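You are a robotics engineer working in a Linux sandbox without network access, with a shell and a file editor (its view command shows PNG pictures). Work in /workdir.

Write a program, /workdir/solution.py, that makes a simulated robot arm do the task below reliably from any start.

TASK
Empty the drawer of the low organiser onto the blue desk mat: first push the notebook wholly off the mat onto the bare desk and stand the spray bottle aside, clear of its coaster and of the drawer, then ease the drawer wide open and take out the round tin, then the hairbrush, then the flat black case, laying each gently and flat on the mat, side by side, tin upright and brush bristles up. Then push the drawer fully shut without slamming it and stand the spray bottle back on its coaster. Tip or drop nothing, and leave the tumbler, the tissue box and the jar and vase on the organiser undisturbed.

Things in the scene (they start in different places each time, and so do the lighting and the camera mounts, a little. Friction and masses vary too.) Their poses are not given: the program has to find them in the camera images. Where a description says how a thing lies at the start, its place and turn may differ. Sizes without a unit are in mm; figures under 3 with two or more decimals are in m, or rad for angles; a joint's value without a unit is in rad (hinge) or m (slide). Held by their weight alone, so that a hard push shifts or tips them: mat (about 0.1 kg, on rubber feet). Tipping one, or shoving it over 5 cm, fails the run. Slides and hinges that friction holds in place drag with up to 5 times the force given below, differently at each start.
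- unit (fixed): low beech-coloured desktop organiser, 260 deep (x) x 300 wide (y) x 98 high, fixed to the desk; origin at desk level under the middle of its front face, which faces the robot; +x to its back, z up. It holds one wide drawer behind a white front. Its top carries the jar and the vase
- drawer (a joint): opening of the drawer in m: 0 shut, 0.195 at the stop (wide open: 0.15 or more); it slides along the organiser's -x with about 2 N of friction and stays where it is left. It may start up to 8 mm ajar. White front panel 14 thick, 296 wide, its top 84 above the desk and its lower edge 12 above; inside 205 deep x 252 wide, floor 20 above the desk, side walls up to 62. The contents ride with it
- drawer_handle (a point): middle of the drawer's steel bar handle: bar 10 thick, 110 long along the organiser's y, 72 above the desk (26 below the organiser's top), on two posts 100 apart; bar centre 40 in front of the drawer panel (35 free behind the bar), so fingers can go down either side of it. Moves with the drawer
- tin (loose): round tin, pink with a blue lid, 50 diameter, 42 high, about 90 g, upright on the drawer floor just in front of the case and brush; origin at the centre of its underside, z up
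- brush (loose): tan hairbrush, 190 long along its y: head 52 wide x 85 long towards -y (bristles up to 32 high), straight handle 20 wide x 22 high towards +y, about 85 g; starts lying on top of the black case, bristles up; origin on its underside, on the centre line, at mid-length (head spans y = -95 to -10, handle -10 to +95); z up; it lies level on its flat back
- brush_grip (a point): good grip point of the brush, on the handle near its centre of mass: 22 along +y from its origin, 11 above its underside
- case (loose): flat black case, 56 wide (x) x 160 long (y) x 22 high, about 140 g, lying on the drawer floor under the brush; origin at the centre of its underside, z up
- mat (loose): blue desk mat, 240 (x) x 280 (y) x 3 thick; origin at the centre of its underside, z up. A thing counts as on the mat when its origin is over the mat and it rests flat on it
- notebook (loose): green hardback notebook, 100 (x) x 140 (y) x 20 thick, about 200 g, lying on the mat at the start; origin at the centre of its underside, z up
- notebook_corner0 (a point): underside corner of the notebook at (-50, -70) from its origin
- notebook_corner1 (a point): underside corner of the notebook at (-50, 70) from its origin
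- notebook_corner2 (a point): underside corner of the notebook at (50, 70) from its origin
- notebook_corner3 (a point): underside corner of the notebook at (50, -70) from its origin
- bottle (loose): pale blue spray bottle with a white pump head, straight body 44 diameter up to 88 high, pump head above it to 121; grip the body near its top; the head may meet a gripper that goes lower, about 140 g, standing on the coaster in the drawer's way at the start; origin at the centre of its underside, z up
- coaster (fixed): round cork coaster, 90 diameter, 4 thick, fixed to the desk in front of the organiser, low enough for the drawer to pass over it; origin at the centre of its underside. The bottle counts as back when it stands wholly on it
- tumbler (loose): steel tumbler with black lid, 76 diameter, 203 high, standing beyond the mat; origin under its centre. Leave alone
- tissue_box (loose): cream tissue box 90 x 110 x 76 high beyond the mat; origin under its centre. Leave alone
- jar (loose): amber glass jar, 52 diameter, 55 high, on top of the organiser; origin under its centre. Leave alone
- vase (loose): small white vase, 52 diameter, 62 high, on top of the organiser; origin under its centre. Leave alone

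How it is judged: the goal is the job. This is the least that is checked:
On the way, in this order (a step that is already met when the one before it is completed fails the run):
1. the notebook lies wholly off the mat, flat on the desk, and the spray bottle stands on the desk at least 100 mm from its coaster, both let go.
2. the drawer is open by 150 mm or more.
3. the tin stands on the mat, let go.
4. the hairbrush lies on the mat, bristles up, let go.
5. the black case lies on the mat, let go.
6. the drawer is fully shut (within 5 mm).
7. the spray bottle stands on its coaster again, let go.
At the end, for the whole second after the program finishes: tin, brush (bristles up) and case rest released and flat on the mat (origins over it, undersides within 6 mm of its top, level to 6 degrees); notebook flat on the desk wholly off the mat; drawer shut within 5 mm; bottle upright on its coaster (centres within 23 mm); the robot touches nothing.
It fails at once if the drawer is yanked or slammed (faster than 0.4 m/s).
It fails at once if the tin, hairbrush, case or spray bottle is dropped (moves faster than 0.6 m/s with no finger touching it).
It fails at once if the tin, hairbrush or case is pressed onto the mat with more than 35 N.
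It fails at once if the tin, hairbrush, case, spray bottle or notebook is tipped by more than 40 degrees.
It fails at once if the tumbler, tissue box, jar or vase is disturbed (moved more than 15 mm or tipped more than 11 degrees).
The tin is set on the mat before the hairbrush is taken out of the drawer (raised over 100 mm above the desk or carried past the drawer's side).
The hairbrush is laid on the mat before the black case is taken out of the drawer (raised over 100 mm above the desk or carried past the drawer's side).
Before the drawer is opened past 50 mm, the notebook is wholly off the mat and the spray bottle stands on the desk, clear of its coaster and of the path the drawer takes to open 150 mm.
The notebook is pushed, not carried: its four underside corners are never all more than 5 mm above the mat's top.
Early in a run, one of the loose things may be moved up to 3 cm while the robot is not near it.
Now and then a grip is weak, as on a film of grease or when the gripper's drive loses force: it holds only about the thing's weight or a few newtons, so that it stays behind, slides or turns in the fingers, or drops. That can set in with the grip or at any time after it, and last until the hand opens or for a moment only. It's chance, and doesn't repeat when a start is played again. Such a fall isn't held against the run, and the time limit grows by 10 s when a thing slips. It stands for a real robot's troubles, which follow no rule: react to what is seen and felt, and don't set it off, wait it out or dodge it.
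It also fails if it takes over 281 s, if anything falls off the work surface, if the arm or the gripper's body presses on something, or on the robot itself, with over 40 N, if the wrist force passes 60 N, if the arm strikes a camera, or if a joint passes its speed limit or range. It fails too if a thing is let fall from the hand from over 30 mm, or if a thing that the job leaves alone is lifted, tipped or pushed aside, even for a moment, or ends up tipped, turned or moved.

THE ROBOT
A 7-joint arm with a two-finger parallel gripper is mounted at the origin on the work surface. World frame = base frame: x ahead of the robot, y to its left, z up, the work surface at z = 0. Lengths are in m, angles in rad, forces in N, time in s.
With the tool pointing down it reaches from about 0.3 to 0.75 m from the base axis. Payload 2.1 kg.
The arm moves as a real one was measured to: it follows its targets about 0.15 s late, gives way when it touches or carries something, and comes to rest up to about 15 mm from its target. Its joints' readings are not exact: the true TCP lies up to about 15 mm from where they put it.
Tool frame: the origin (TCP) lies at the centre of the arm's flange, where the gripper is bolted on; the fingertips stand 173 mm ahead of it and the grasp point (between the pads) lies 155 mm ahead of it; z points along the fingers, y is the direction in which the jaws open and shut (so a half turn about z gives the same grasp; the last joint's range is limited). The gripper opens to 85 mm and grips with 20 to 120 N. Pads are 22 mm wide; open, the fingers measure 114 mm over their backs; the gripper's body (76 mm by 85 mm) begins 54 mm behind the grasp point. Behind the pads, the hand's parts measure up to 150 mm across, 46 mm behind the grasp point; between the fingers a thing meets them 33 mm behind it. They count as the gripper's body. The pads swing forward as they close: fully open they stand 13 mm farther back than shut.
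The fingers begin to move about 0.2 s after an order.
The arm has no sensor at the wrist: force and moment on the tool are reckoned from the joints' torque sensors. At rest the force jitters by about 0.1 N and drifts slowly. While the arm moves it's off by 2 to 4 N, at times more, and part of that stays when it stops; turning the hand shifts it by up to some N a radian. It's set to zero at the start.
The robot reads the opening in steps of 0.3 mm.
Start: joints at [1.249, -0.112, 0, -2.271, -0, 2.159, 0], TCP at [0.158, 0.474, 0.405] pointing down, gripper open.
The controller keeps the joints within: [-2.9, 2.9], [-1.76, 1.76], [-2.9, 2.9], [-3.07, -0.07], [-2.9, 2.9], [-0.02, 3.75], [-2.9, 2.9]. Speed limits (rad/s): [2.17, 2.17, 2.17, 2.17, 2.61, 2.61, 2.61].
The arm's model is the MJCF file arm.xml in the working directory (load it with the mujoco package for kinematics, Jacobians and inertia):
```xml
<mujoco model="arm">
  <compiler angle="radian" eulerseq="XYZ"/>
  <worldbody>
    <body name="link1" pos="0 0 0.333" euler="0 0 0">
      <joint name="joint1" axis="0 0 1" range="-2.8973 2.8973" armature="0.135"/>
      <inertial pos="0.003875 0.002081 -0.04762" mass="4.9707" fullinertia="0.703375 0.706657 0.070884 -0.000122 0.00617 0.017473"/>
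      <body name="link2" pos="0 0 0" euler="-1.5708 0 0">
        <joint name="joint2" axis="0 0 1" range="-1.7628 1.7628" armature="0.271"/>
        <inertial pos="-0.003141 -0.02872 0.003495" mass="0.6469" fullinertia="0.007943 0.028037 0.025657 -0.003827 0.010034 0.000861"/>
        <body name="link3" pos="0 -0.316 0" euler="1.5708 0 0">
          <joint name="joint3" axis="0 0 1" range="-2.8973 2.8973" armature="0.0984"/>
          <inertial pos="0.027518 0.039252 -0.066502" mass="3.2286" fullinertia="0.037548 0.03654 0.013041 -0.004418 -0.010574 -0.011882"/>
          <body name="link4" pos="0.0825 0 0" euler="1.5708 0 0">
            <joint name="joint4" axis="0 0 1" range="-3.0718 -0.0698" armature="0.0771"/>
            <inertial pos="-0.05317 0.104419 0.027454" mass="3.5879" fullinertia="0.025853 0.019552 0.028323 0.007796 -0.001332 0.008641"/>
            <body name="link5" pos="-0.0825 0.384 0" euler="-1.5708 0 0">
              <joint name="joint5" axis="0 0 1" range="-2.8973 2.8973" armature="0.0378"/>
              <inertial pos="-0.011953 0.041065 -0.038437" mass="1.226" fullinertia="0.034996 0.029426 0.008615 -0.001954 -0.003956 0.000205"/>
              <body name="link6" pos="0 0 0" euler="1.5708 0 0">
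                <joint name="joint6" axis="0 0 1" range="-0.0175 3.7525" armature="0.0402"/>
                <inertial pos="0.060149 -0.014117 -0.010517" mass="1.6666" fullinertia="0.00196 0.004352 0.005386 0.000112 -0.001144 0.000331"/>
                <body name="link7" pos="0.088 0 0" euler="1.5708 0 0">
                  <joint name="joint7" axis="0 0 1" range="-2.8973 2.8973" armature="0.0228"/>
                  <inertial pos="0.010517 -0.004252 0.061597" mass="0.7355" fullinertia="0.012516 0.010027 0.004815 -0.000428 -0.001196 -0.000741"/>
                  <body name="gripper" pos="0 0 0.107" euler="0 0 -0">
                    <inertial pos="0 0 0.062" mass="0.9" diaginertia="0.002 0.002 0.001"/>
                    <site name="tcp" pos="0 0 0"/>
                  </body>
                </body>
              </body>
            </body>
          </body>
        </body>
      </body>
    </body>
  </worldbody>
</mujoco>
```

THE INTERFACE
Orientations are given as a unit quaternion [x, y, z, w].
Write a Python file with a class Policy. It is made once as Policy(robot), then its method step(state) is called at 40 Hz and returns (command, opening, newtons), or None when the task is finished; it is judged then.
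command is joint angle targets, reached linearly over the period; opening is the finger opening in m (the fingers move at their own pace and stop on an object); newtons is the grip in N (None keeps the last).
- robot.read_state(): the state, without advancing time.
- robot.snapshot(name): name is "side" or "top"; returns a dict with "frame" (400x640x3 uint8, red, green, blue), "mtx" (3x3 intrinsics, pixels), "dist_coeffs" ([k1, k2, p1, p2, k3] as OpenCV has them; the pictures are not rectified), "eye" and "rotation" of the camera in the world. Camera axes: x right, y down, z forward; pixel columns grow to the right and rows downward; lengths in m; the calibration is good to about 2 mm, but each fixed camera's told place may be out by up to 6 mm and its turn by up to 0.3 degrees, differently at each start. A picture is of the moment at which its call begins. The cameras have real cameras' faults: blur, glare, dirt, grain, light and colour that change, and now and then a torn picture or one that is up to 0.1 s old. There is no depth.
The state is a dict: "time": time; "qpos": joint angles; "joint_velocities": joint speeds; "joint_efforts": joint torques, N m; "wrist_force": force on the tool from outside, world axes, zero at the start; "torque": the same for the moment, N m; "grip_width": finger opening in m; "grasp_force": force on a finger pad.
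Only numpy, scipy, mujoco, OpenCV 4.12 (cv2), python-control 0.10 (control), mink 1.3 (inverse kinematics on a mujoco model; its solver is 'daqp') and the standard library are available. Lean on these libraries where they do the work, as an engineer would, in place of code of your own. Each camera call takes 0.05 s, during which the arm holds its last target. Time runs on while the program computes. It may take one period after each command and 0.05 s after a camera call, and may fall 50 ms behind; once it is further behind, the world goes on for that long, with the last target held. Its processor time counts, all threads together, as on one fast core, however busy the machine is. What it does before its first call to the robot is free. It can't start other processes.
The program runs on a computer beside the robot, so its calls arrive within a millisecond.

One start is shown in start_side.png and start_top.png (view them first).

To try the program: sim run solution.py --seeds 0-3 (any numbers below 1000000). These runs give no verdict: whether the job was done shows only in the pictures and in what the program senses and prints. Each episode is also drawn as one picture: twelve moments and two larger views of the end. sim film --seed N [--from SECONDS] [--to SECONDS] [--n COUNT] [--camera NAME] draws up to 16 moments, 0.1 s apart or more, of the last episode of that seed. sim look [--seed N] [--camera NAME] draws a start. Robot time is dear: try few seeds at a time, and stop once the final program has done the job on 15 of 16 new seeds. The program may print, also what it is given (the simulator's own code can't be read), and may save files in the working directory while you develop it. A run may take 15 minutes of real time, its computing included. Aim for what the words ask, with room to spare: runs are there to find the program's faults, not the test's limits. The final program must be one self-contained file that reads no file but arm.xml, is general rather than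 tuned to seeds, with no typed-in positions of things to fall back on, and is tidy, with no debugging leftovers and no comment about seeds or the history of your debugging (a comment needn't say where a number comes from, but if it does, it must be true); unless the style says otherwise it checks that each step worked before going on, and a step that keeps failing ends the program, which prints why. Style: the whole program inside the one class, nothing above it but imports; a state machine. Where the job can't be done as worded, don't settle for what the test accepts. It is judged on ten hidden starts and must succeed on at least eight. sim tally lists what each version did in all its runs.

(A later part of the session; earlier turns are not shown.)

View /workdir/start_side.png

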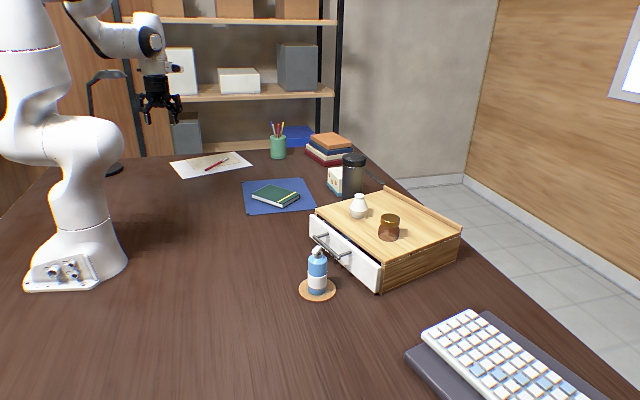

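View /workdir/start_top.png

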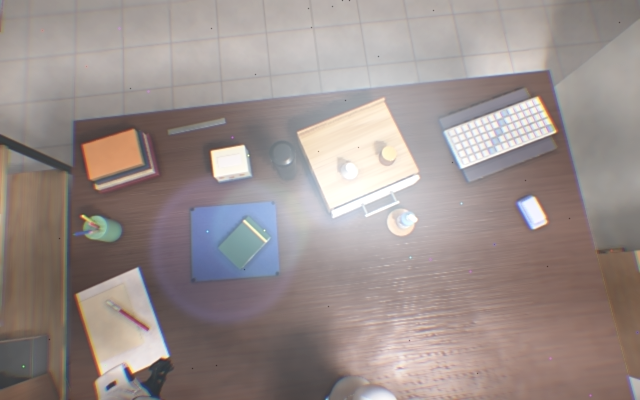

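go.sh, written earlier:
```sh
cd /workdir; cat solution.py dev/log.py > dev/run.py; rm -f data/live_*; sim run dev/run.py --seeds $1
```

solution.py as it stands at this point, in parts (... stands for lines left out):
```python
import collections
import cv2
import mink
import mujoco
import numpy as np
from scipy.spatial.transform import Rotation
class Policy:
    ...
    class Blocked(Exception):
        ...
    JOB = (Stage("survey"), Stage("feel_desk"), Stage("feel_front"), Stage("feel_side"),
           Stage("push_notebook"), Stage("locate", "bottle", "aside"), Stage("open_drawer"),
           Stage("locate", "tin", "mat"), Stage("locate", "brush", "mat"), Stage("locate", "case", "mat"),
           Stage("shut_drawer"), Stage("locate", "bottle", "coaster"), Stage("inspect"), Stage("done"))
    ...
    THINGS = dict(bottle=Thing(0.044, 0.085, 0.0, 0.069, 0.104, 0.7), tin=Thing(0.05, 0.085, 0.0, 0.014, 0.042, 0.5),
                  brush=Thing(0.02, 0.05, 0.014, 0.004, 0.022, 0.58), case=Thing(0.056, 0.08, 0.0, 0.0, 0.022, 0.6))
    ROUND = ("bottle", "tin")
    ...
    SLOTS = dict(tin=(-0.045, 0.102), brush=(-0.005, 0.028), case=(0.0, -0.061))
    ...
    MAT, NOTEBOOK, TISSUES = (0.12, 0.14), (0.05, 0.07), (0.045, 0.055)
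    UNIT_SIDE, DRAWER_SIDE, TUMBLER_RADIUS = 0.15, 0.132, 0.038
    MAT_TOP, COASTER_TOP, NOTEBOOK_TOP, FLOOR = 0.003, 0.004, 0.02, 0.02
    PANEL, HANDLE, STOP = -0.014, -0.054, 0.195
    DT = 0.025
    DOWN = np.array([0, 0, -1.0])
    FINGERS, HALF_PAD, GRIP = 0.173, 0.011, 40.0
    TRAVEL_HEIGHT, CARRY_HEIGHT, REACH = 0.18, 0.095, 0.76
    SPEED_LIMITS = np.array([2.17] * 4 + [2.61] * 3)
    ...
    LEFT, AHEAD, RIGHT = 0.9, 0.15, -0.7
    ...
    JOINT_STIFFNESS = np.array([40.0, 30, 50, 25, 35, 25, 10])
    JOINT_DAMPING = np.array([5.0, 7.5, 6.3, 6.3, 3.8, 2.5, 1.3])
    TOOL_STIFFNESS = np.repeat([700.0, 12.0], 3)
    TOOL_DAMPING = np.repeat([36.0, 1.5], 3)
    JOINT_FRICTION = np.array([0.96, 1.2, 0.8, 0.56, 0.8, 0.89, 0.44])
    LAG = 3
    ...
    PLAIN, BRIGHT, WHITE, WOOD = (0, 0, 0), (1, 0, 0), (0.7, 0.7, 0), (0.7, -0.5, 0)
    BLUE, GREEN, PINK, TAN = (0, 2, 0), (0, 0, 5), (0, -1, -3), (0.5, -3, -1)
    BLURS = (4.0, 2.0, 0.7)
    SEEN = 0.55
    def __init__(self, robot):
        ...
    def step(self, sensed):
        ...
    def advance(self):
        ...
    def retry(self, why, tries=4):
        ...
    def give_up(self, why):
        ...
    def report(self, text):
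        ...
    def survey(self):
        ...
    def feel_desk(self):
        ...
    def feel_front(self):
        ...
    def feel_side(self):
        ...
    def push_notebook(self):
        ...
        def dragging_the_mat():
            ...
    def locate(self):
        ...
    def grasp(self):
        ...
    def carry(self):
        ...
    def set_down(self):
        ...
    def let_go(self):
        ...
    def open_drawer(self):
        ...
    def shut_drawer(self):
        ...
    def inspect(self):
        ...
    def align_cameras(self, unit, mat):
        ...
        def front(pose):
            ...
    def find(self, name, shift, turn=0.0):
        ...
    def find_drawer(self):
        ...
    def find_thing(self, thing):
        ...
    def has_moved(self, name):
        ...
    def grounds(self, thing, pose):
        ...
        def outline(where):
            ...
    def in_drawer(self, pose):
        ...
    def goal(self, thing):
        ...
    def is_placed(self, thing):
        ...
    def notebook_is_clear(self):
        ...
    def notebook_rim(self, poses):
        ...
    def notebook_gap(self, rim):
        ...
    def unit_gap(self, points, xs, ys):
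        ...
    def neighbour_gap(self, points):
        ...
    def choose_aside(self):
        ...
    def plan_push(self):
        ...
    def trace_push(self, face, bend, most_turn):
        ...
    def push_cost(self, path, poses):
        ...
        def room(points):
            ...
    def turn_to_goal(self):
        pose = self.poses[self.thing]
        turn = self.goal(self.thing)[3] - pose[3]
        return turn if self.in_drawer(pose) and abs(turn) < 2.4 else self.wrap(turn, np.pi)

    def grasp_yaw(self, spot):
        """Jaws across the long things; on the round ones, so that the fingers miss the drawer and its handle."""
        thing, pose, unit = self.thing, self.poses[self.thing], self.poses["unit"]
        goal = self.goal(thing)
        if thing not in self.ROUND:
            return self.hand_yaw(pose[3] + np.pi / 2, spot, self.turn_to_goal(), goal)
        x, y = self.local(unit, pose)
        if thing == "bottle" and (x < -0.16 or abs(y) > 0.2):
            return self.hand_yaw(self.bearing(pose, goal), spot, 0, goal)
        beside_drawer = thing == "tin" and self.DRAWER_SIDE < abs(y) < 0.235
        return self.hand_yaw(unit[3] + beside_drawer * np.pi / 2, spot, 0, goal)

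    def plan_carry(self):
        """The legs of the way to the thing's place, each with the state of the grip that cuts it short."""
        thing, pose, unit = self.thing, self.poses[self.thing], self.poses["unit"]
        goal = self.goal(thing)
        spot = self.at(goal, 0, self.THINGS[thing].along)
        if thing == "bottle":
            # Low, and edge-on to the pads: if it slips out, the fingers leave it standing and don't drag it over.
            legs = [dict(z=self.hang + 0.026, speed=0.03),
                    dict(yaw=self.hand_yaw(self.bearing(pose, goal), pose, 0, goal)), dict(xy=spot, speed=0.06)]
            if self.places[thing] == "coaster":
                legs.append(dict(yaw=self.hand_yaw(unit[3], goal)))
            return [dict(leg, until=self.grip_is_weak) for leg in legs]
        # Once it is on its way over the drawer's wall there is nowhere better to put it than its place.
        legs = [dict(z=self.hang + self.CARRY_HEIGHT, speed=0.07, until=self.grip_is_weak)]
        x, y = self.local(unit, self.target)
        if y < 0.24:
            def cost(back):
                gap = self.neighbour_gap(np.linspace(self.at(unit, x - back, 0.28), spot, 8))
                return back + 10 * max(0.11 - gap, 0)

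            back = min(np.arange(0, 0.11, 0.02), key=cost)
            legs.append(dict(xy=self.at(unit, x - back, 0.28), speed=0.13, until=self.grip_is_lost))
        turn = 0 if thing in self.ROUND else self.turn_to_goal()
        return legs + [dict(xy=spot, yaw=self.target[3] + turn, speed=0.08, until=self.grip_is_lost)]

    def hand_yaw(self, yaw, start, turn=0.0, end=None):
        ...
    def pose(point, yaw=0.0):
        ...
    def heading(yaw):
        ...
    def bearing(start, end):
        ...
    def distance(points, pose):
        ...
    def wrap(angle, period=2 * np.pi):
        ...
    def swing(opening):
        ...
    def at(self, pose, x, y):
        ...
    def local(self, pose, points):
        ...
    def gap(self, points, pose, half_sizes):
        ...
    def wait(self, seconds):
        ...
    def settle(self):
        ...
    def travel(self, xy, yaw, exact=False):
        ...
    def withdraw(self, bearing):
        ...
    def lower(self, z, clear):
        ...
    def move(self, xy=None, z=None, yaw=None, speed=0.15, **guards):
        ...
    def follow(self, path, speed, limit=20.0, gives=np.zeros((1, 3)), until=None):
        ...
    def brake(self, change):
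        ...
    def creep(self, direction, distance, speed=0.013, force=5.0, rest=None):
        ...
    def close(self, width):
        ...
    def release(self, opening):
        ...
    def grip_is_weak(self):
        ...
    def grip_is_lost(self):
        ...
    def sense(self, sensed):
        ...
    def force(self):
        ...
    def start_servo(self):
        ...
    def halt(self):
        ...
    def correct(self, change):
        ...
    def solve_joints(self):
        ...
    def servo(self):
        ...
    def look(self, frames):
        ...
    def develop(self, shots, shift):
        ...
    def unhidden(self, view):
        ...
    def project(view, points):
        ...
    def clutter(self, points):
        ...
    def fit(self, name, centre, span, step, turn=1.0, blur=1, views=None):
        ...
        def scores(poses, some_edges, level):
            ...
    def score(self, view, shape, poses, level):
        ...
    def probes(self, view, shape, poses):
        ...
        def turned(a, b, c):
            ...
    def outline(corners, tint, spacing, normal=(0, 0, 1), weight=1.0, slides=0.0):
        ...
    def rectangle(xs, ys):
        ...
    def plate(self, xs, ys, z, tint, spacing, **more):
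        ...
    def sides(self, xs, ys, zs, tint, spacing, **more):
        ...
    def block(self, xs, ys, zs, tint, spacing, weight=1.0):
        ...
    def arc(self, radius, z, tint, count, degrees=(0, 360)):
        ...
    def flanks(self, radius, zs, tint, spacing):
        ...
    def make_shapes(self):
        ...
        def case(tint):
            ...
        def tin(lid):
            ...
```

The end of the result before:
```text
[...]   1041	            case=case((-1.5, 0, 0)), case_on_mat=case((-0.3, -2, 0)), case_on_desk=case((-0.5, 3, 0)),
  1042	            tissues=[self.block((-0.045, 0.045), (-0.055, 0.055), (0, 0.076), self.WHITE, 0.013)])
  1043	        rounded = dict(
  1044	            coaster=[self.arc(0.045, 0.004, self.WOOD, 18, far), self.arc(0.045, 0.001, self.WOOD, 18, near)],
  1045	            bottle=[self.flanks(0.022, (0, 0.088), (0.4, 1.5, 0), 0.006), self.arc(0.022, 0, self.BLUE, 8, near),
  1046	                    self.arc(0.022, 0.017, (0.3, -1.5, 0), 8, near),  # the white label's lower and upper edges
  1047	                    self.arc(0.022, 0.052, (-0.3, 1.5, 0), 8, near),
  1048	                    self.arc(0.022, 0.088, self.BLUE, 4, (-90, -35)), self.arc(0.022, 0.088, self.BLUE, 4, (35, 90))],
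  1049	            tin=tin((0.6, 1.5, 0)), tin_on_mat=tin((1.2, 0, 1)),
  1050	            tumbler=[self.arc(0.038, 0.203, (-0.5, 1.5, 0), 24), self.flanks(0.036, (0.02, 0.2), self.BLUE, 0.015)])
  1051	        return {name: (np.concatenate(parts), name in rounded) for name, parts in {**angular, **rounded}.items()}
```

```bash
cd /workdir && cat > /tmp/e.py <<'EOF'
s=open('solution.py').read()
def rep(a,b):
    global s
    assert s.count(a)==1,a
    s=s.replace(a,b)
rep('''        pose = self.poses[self.thing]
        turn = self.goal(self.thing)[3] - pose[3]
        return turn if self.in_drawer(pose) and abs(turn) < 2.4 else self.wrap(turn, np.pi)
''','''        """How far to turn the thing; one that lies nearly the wrong way round is left that way round."""
        if self.thing in self.ROUND:
            return 0.0
        turn = self.wrap(self.goal(self.thing)[3] - self.poses[self.thing][3])
        return turn if abs(turn) < 2.4 else self.wrap(turn, np.pi)
''')
rep('''        goal = self.goal(thing)
        spot = self.at(goal, 0, self.THINGS[thing].along)
        if thing == "bottle":
''','''        goal, turn = self.goal(thing), self.turn_to_goal()
        spot = self.at(self.pose(goal, pose[3] + turn), 0, self.THINGS[thing].along)
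        if thing == "bottle":
''')
rep('''        turn = 0 if thing in self.ROUND else self.turn_to_goal()
        return legs''','''        return legs''')
open('solution.py','w').write(s)
EOF
python3 /tmp/e.py; cat dev/inj.py dev/forces.py dev/go.sh; ls data | head -50; du -sh data; sim tally
```

```text

_B2=Policy
class Policy(_B2):
    _plan={354313: [('bottle', 4.5), ('tin', 2.9), ('case', 4.0)], 369013: [('brush', 4.0), ('case', 0.8)], 365880: [('tin', 1.0), ('brush', 2.1)]}
    _t0=None;_until=-1
    def step(s,st):
        r=super().step(st)
        if r is None: return r
        t=st['time']; todo=s._plan.get(s._id,[])
        s._t0=(s._t0 or t) if s.state=='carry' else None
        if s._t0 and todo and todo[0][0]==s.thing and t-s._t0>todo[0][1]:
            s._w=s.held_width+.005; s._until=t+.22; s.report(f'INJECT {todo.pop(0)} at {s.local(s.poses["unit"],s.tip).round(3)}')
        return (r[0],s._w,r[2]) if t<s._until else r
import sys,os; sys.path.insert(0,'dev'); from lib import *
import itertools
ids=sorted({f.split('_')[1] for f in os.listdir('data') if f.startswith('live_')})
for id in ids:
    L,K=load(id); out={}; weak=[]
    for st,g in itertools.groupby(L,key=lambda l:l['state']):
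        g=list(g); F=np.array([l['wrist_force'] for l in g])
        if st in('carry','locate') and len(g)>20:
            a=np.linalg.norm(F-F[0],axis=1).max(); b=np.linalg.norm(F[16:]-F[:-16],axis=1).max(); out[st]=np.maximum(out.get(st,0),(a,b)).round(1)
        if st=='set_down': out['down']=max(out.get('down',0),round(float((F[:,2]-np.median(F[:,2])).max()),1))
    for h,g in itertools.groupby(L,key=lambda l:l['holding'] is not None):
        g=list(g)
        if h:
            f=np.array([l['grasp_force'] for l in g]); w=f<30
            if w.any(): weak.append((g[0]['thing'],round(g[0]['time'],1),'after',np.argmax(w)/40,'for',w.sum()/40,'min',f.min().round(1),'of',len(g)/40))
    print(id,{k:np.array(v).tolist() for k,v in out.items()},weak)
cd /workdir; cat solution.py dev/log.py > dev/run.py; sim run dev/run.py --seeds $1
arm_3347.pkl
arm_3522.pkl
live_341687_00.pkl
live_341687_01.pkl
live_354313_00.pkl
live_354313_01.pkl
live_354313_02.pkl
live_365880_00.pkl
live_365880_01.pkl
live_365880_02.pkl
live_369013_00.pkl
live_369013_01.pkl
live_369013_02.pkl
old
old2
old3
plant.npy
s0.pkl
s1.pkl
s10.pkl
s11.pkl
s12.pkl
s13.pkl
s14.pkl
s15.pkl
s16.pkl
s17.pkl
s18.pkl
s19.pkl
s2.pkl
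s20.pkl
s21.pkl
s22.pkl
s23.pkl
s3.pkl
s4.pkl
s5.pkl
s6.pkl
s7.pkl
s8.pkl
s9.pkl
1.1G	data
version 1, dev/cap.py: 24 runs, on seeds 0-23; peak wrist force 0 N, highest fall 0 mm, largest shift of a thing to be left alone 0 mm
version 2, dev/arm1.py: 2 runs, on seeds 0-1; peak wrist force 18 N, highest fall 0 mm, largest shift of a thing to be left alone 0 mm
version 3, dev/run.py: 2 runs, on seeds 0-1; peak wrist force 18 N, highest fall 0 mm, largest shift of a thing to be left alone 0 mm
version 4, dev/run.py: 4 runs, on seeds 0-3; peak wrist force 48 N, highest fall 0 mm, largest shift of a thing to be left alone 0 mm
version 5, dev/run.py: 5 runs, on seeds 3-6,11; peak wrist force 21 N, highest fall 2 mm, largest shift of a thing to be left alone 0 mm
version 6, dev/run.py: 8 runs, on seeds 5-12; peak wrist force 20 N, highest fall 0 mm, largest shift of a thing to be left alone 0 mm
version 7, dev/run_inj.py: 4 runs, on seeds 11-14; peak wrist force 20 N, highest fall 74 mm, largest shift of a thing to be left alone 0 mm
The program as it stands hasn't run.
```

```bash
cd /workdir && python3 dev/forces.py; mkdir -p data/old4 && mv data/live_* data/old4/; cat solution.py dev/log.py dev/inj.py > dev/run_inj.py; sim run dev/run_inj.py --seeds 14
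```

```text
341687 {'carry': [4.3, 3.6], 'down': 5.6, 'locate': [3.2, 4.7]} []
354313 {'carry': [3.7, 3.6], 'down': 9.4, 'locate': [3.4, 4.4]} [('bottle', 54.0, 'after', np.float64(4.75), 'for', np.float64(1.7), 'min', np.float64(0.0), 'of', 6.45), ('tin', 101.1, 'after', np.float64(3.15), 'for', np.float64(0.325), 'min', np.float64(0.0), 'of', 3.475), ('case', 154.3, 'after', np.float64(4.25), 'for', np.float64(0.35), 'min', np.float64(0.0), 'of', 4.6)]
365880 {'down': 13.6, 'locate': [4.0, 4.3], 'carry': [3.9, 3.6]} [('bottle', 55.4, 'after', np.float64(0.15), 'for', np.float64(0.05), 'min', np.float64(9.3), 'of', 0.675), ('bottle', 65.5, 'after', np.float64(0.125), 'for', np.float64(0.55), 'min', np.float64(11.7), 'of', 0.675), ('tin', 110.3, 'after', np.float64(1.25), 'for', np.float64(0.375), 'min', np.float64(0.0), 'of', 1.625), ('brush', 142.4, 'after', np.float64(2.35), 'for', np.float64(0.325), 'min', np.float64(0.0), 'of', 2.675)]
369013 {'carry': [6.9, 7.5], 'down': 6.8, 'locate': [4.2, 3.6]} [('bottle', 53.2, 'after', np.float64(0.825), 'for', np.float64(0.025), 'min', np.float64(15.3), 'of', 2.85), ('brush', 121.7, 'after', np.float64(4.25), 'for', np.float64(0.425), 'min', np.float64(0.0), 'of', 4.675), ('case', 155.7, 'after', np.float64(1.025), 'for', np.float64(0.925), 'min', np.float64(0.0), 'of', 1.95)]
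seed 14: ran (226.42 s, 3.42 s of it while the program computed)
  peaks (forces smoothed over 0.04 s; joint_speed as a share of its limit): {'wrist_N': 21.93, 'joint_speed': 0.66}
  printed:
    LOG 365880
      30.7 s  push_notebook:    [notebook gap -112 mat [0.585 0.172 0.051]]
      49.1 s  push_notebook:    [notebook gap 32 mat [0.585 0.172 0.053]]
      49.1 s  push_notebook: the notebook is off the mat
      49.9 s  locate:    [bottle in unit [-105.   57.] z 0.004 yaw -0.114 score 1.05]
      64.8 s  let_go:    [down at 1.2 laid True]
      70.4 s  locate:    [bottle off goal [2.  9.4] yaw 0.000 score 1.11]
      70.4 s  locate: the bottle is in its place
      84.1 s  open_drawer:    [drawer 0.1936 score 1.01]
      84.1 s  open_drawer: the drawer is open by 194 mm
      84.8 s  locate:    [tin in unit [-152.  -12.] z 0.020 yaw 0.000 score 0.91]
      91.0 s  carry: INJECT ('tin', 1.0) at [-0.153 -0.011]
      91.6 s  carry: stopped: the grip on the tin weakened, or it met something
      91.6 s  let_go:    [down at 75.5 laid False]
      91.6 s  let_go: the tin is not between the fingers
      95.7 s  locate:    [tin in unit [-163.   25.] z 0.020 yaw 0.000 score 0.73]
     110.8 s  let_go:    [down at 1.4 laid True]
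     115.6 s  locate:    [tin off goal [-2.4 -5.6] yaw 0.000 score 1.07]
     115.6 s  locate: the tin is in its place
     116.4 s  locate:    [brush in unit [-93.  13.] z 0.042 yaw 0.015 score 1.04]
     124.1 s  carry: INJECT ('brush', 2.1) at [-0.093  0.216]
     124.7 s  carry: stopped: the grip on the brush weakened, or it met something
     124.7 s  let_go:    [down at 52.6 laid False]
     124.7 s  let_go: the brush is not between the fingers
     128.7 s  locate:    [brush in unit [-96. 258.] z 0.003 yaw 0.086 score 1.26]
     135.7 s  carry: stopped: the grip on the brush weakened, or it met something
     136.3 s  let_go:    [down at -0.4 laid False]
     140.7 s  locate:    [brush in unit [-99. 258.] z 0.003 yaw 0.069 score 1.25]
     153.1 s  let_go:    [down at 1.7 laid True]
     157.9 s  locate:    [brush off goal [-0.1 -3.6] yaw -0.022 score 1.33]
     157.9 s  locate: the brush is in its place
     158.8 s  locate:    [case in unit [-95.  12.] z 0.020 yaw -0.026 score 0.89]
     173.3 s  let_go:    [down at -0.1 laid True]
     178.0 s  locate:    [case off goal [-5.4 -4.4] yaw -0.017 score 0.96]
     178.0 s  locate: the case is in its place
     192.6 s  shut_drawer:    [drawer -0.0003 score 0.95]
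     192.6 s  shut_drawer: the drawer is shut
     193.3 s  locate:    [bottle in unit [-157. -216.] z 0.000 yaw 1.264 score 1.12]
     199.2 s  carry: stopped: the grip on the bottle weakened, or it met something
     199.9 s  let_go:    [down at 0.7 laid False]
     204.8 s  locate:    [bottle in unit [-158. -216.] z 0.000 yaw 1.264 score 1.14]
     219.9 s  let_go:    [down at -1.7 laid True]
     224.2 s  locate:    [bottle off goal [-8.2 -0.4] yaw 0.000 score 1.03]
     224.2 s  locate: the bottle is in its place
     224.9 s  inspect:    [notebook gap 31 mat [0.586 0.174 0.058]]
     224.9 s  inspect:    [drawer -0.0001 score 0.93]
     224.9 s  inspect: the job is done
seed 14 drawn, picture: /workdir/pics/film_50_14.png
1 run
```

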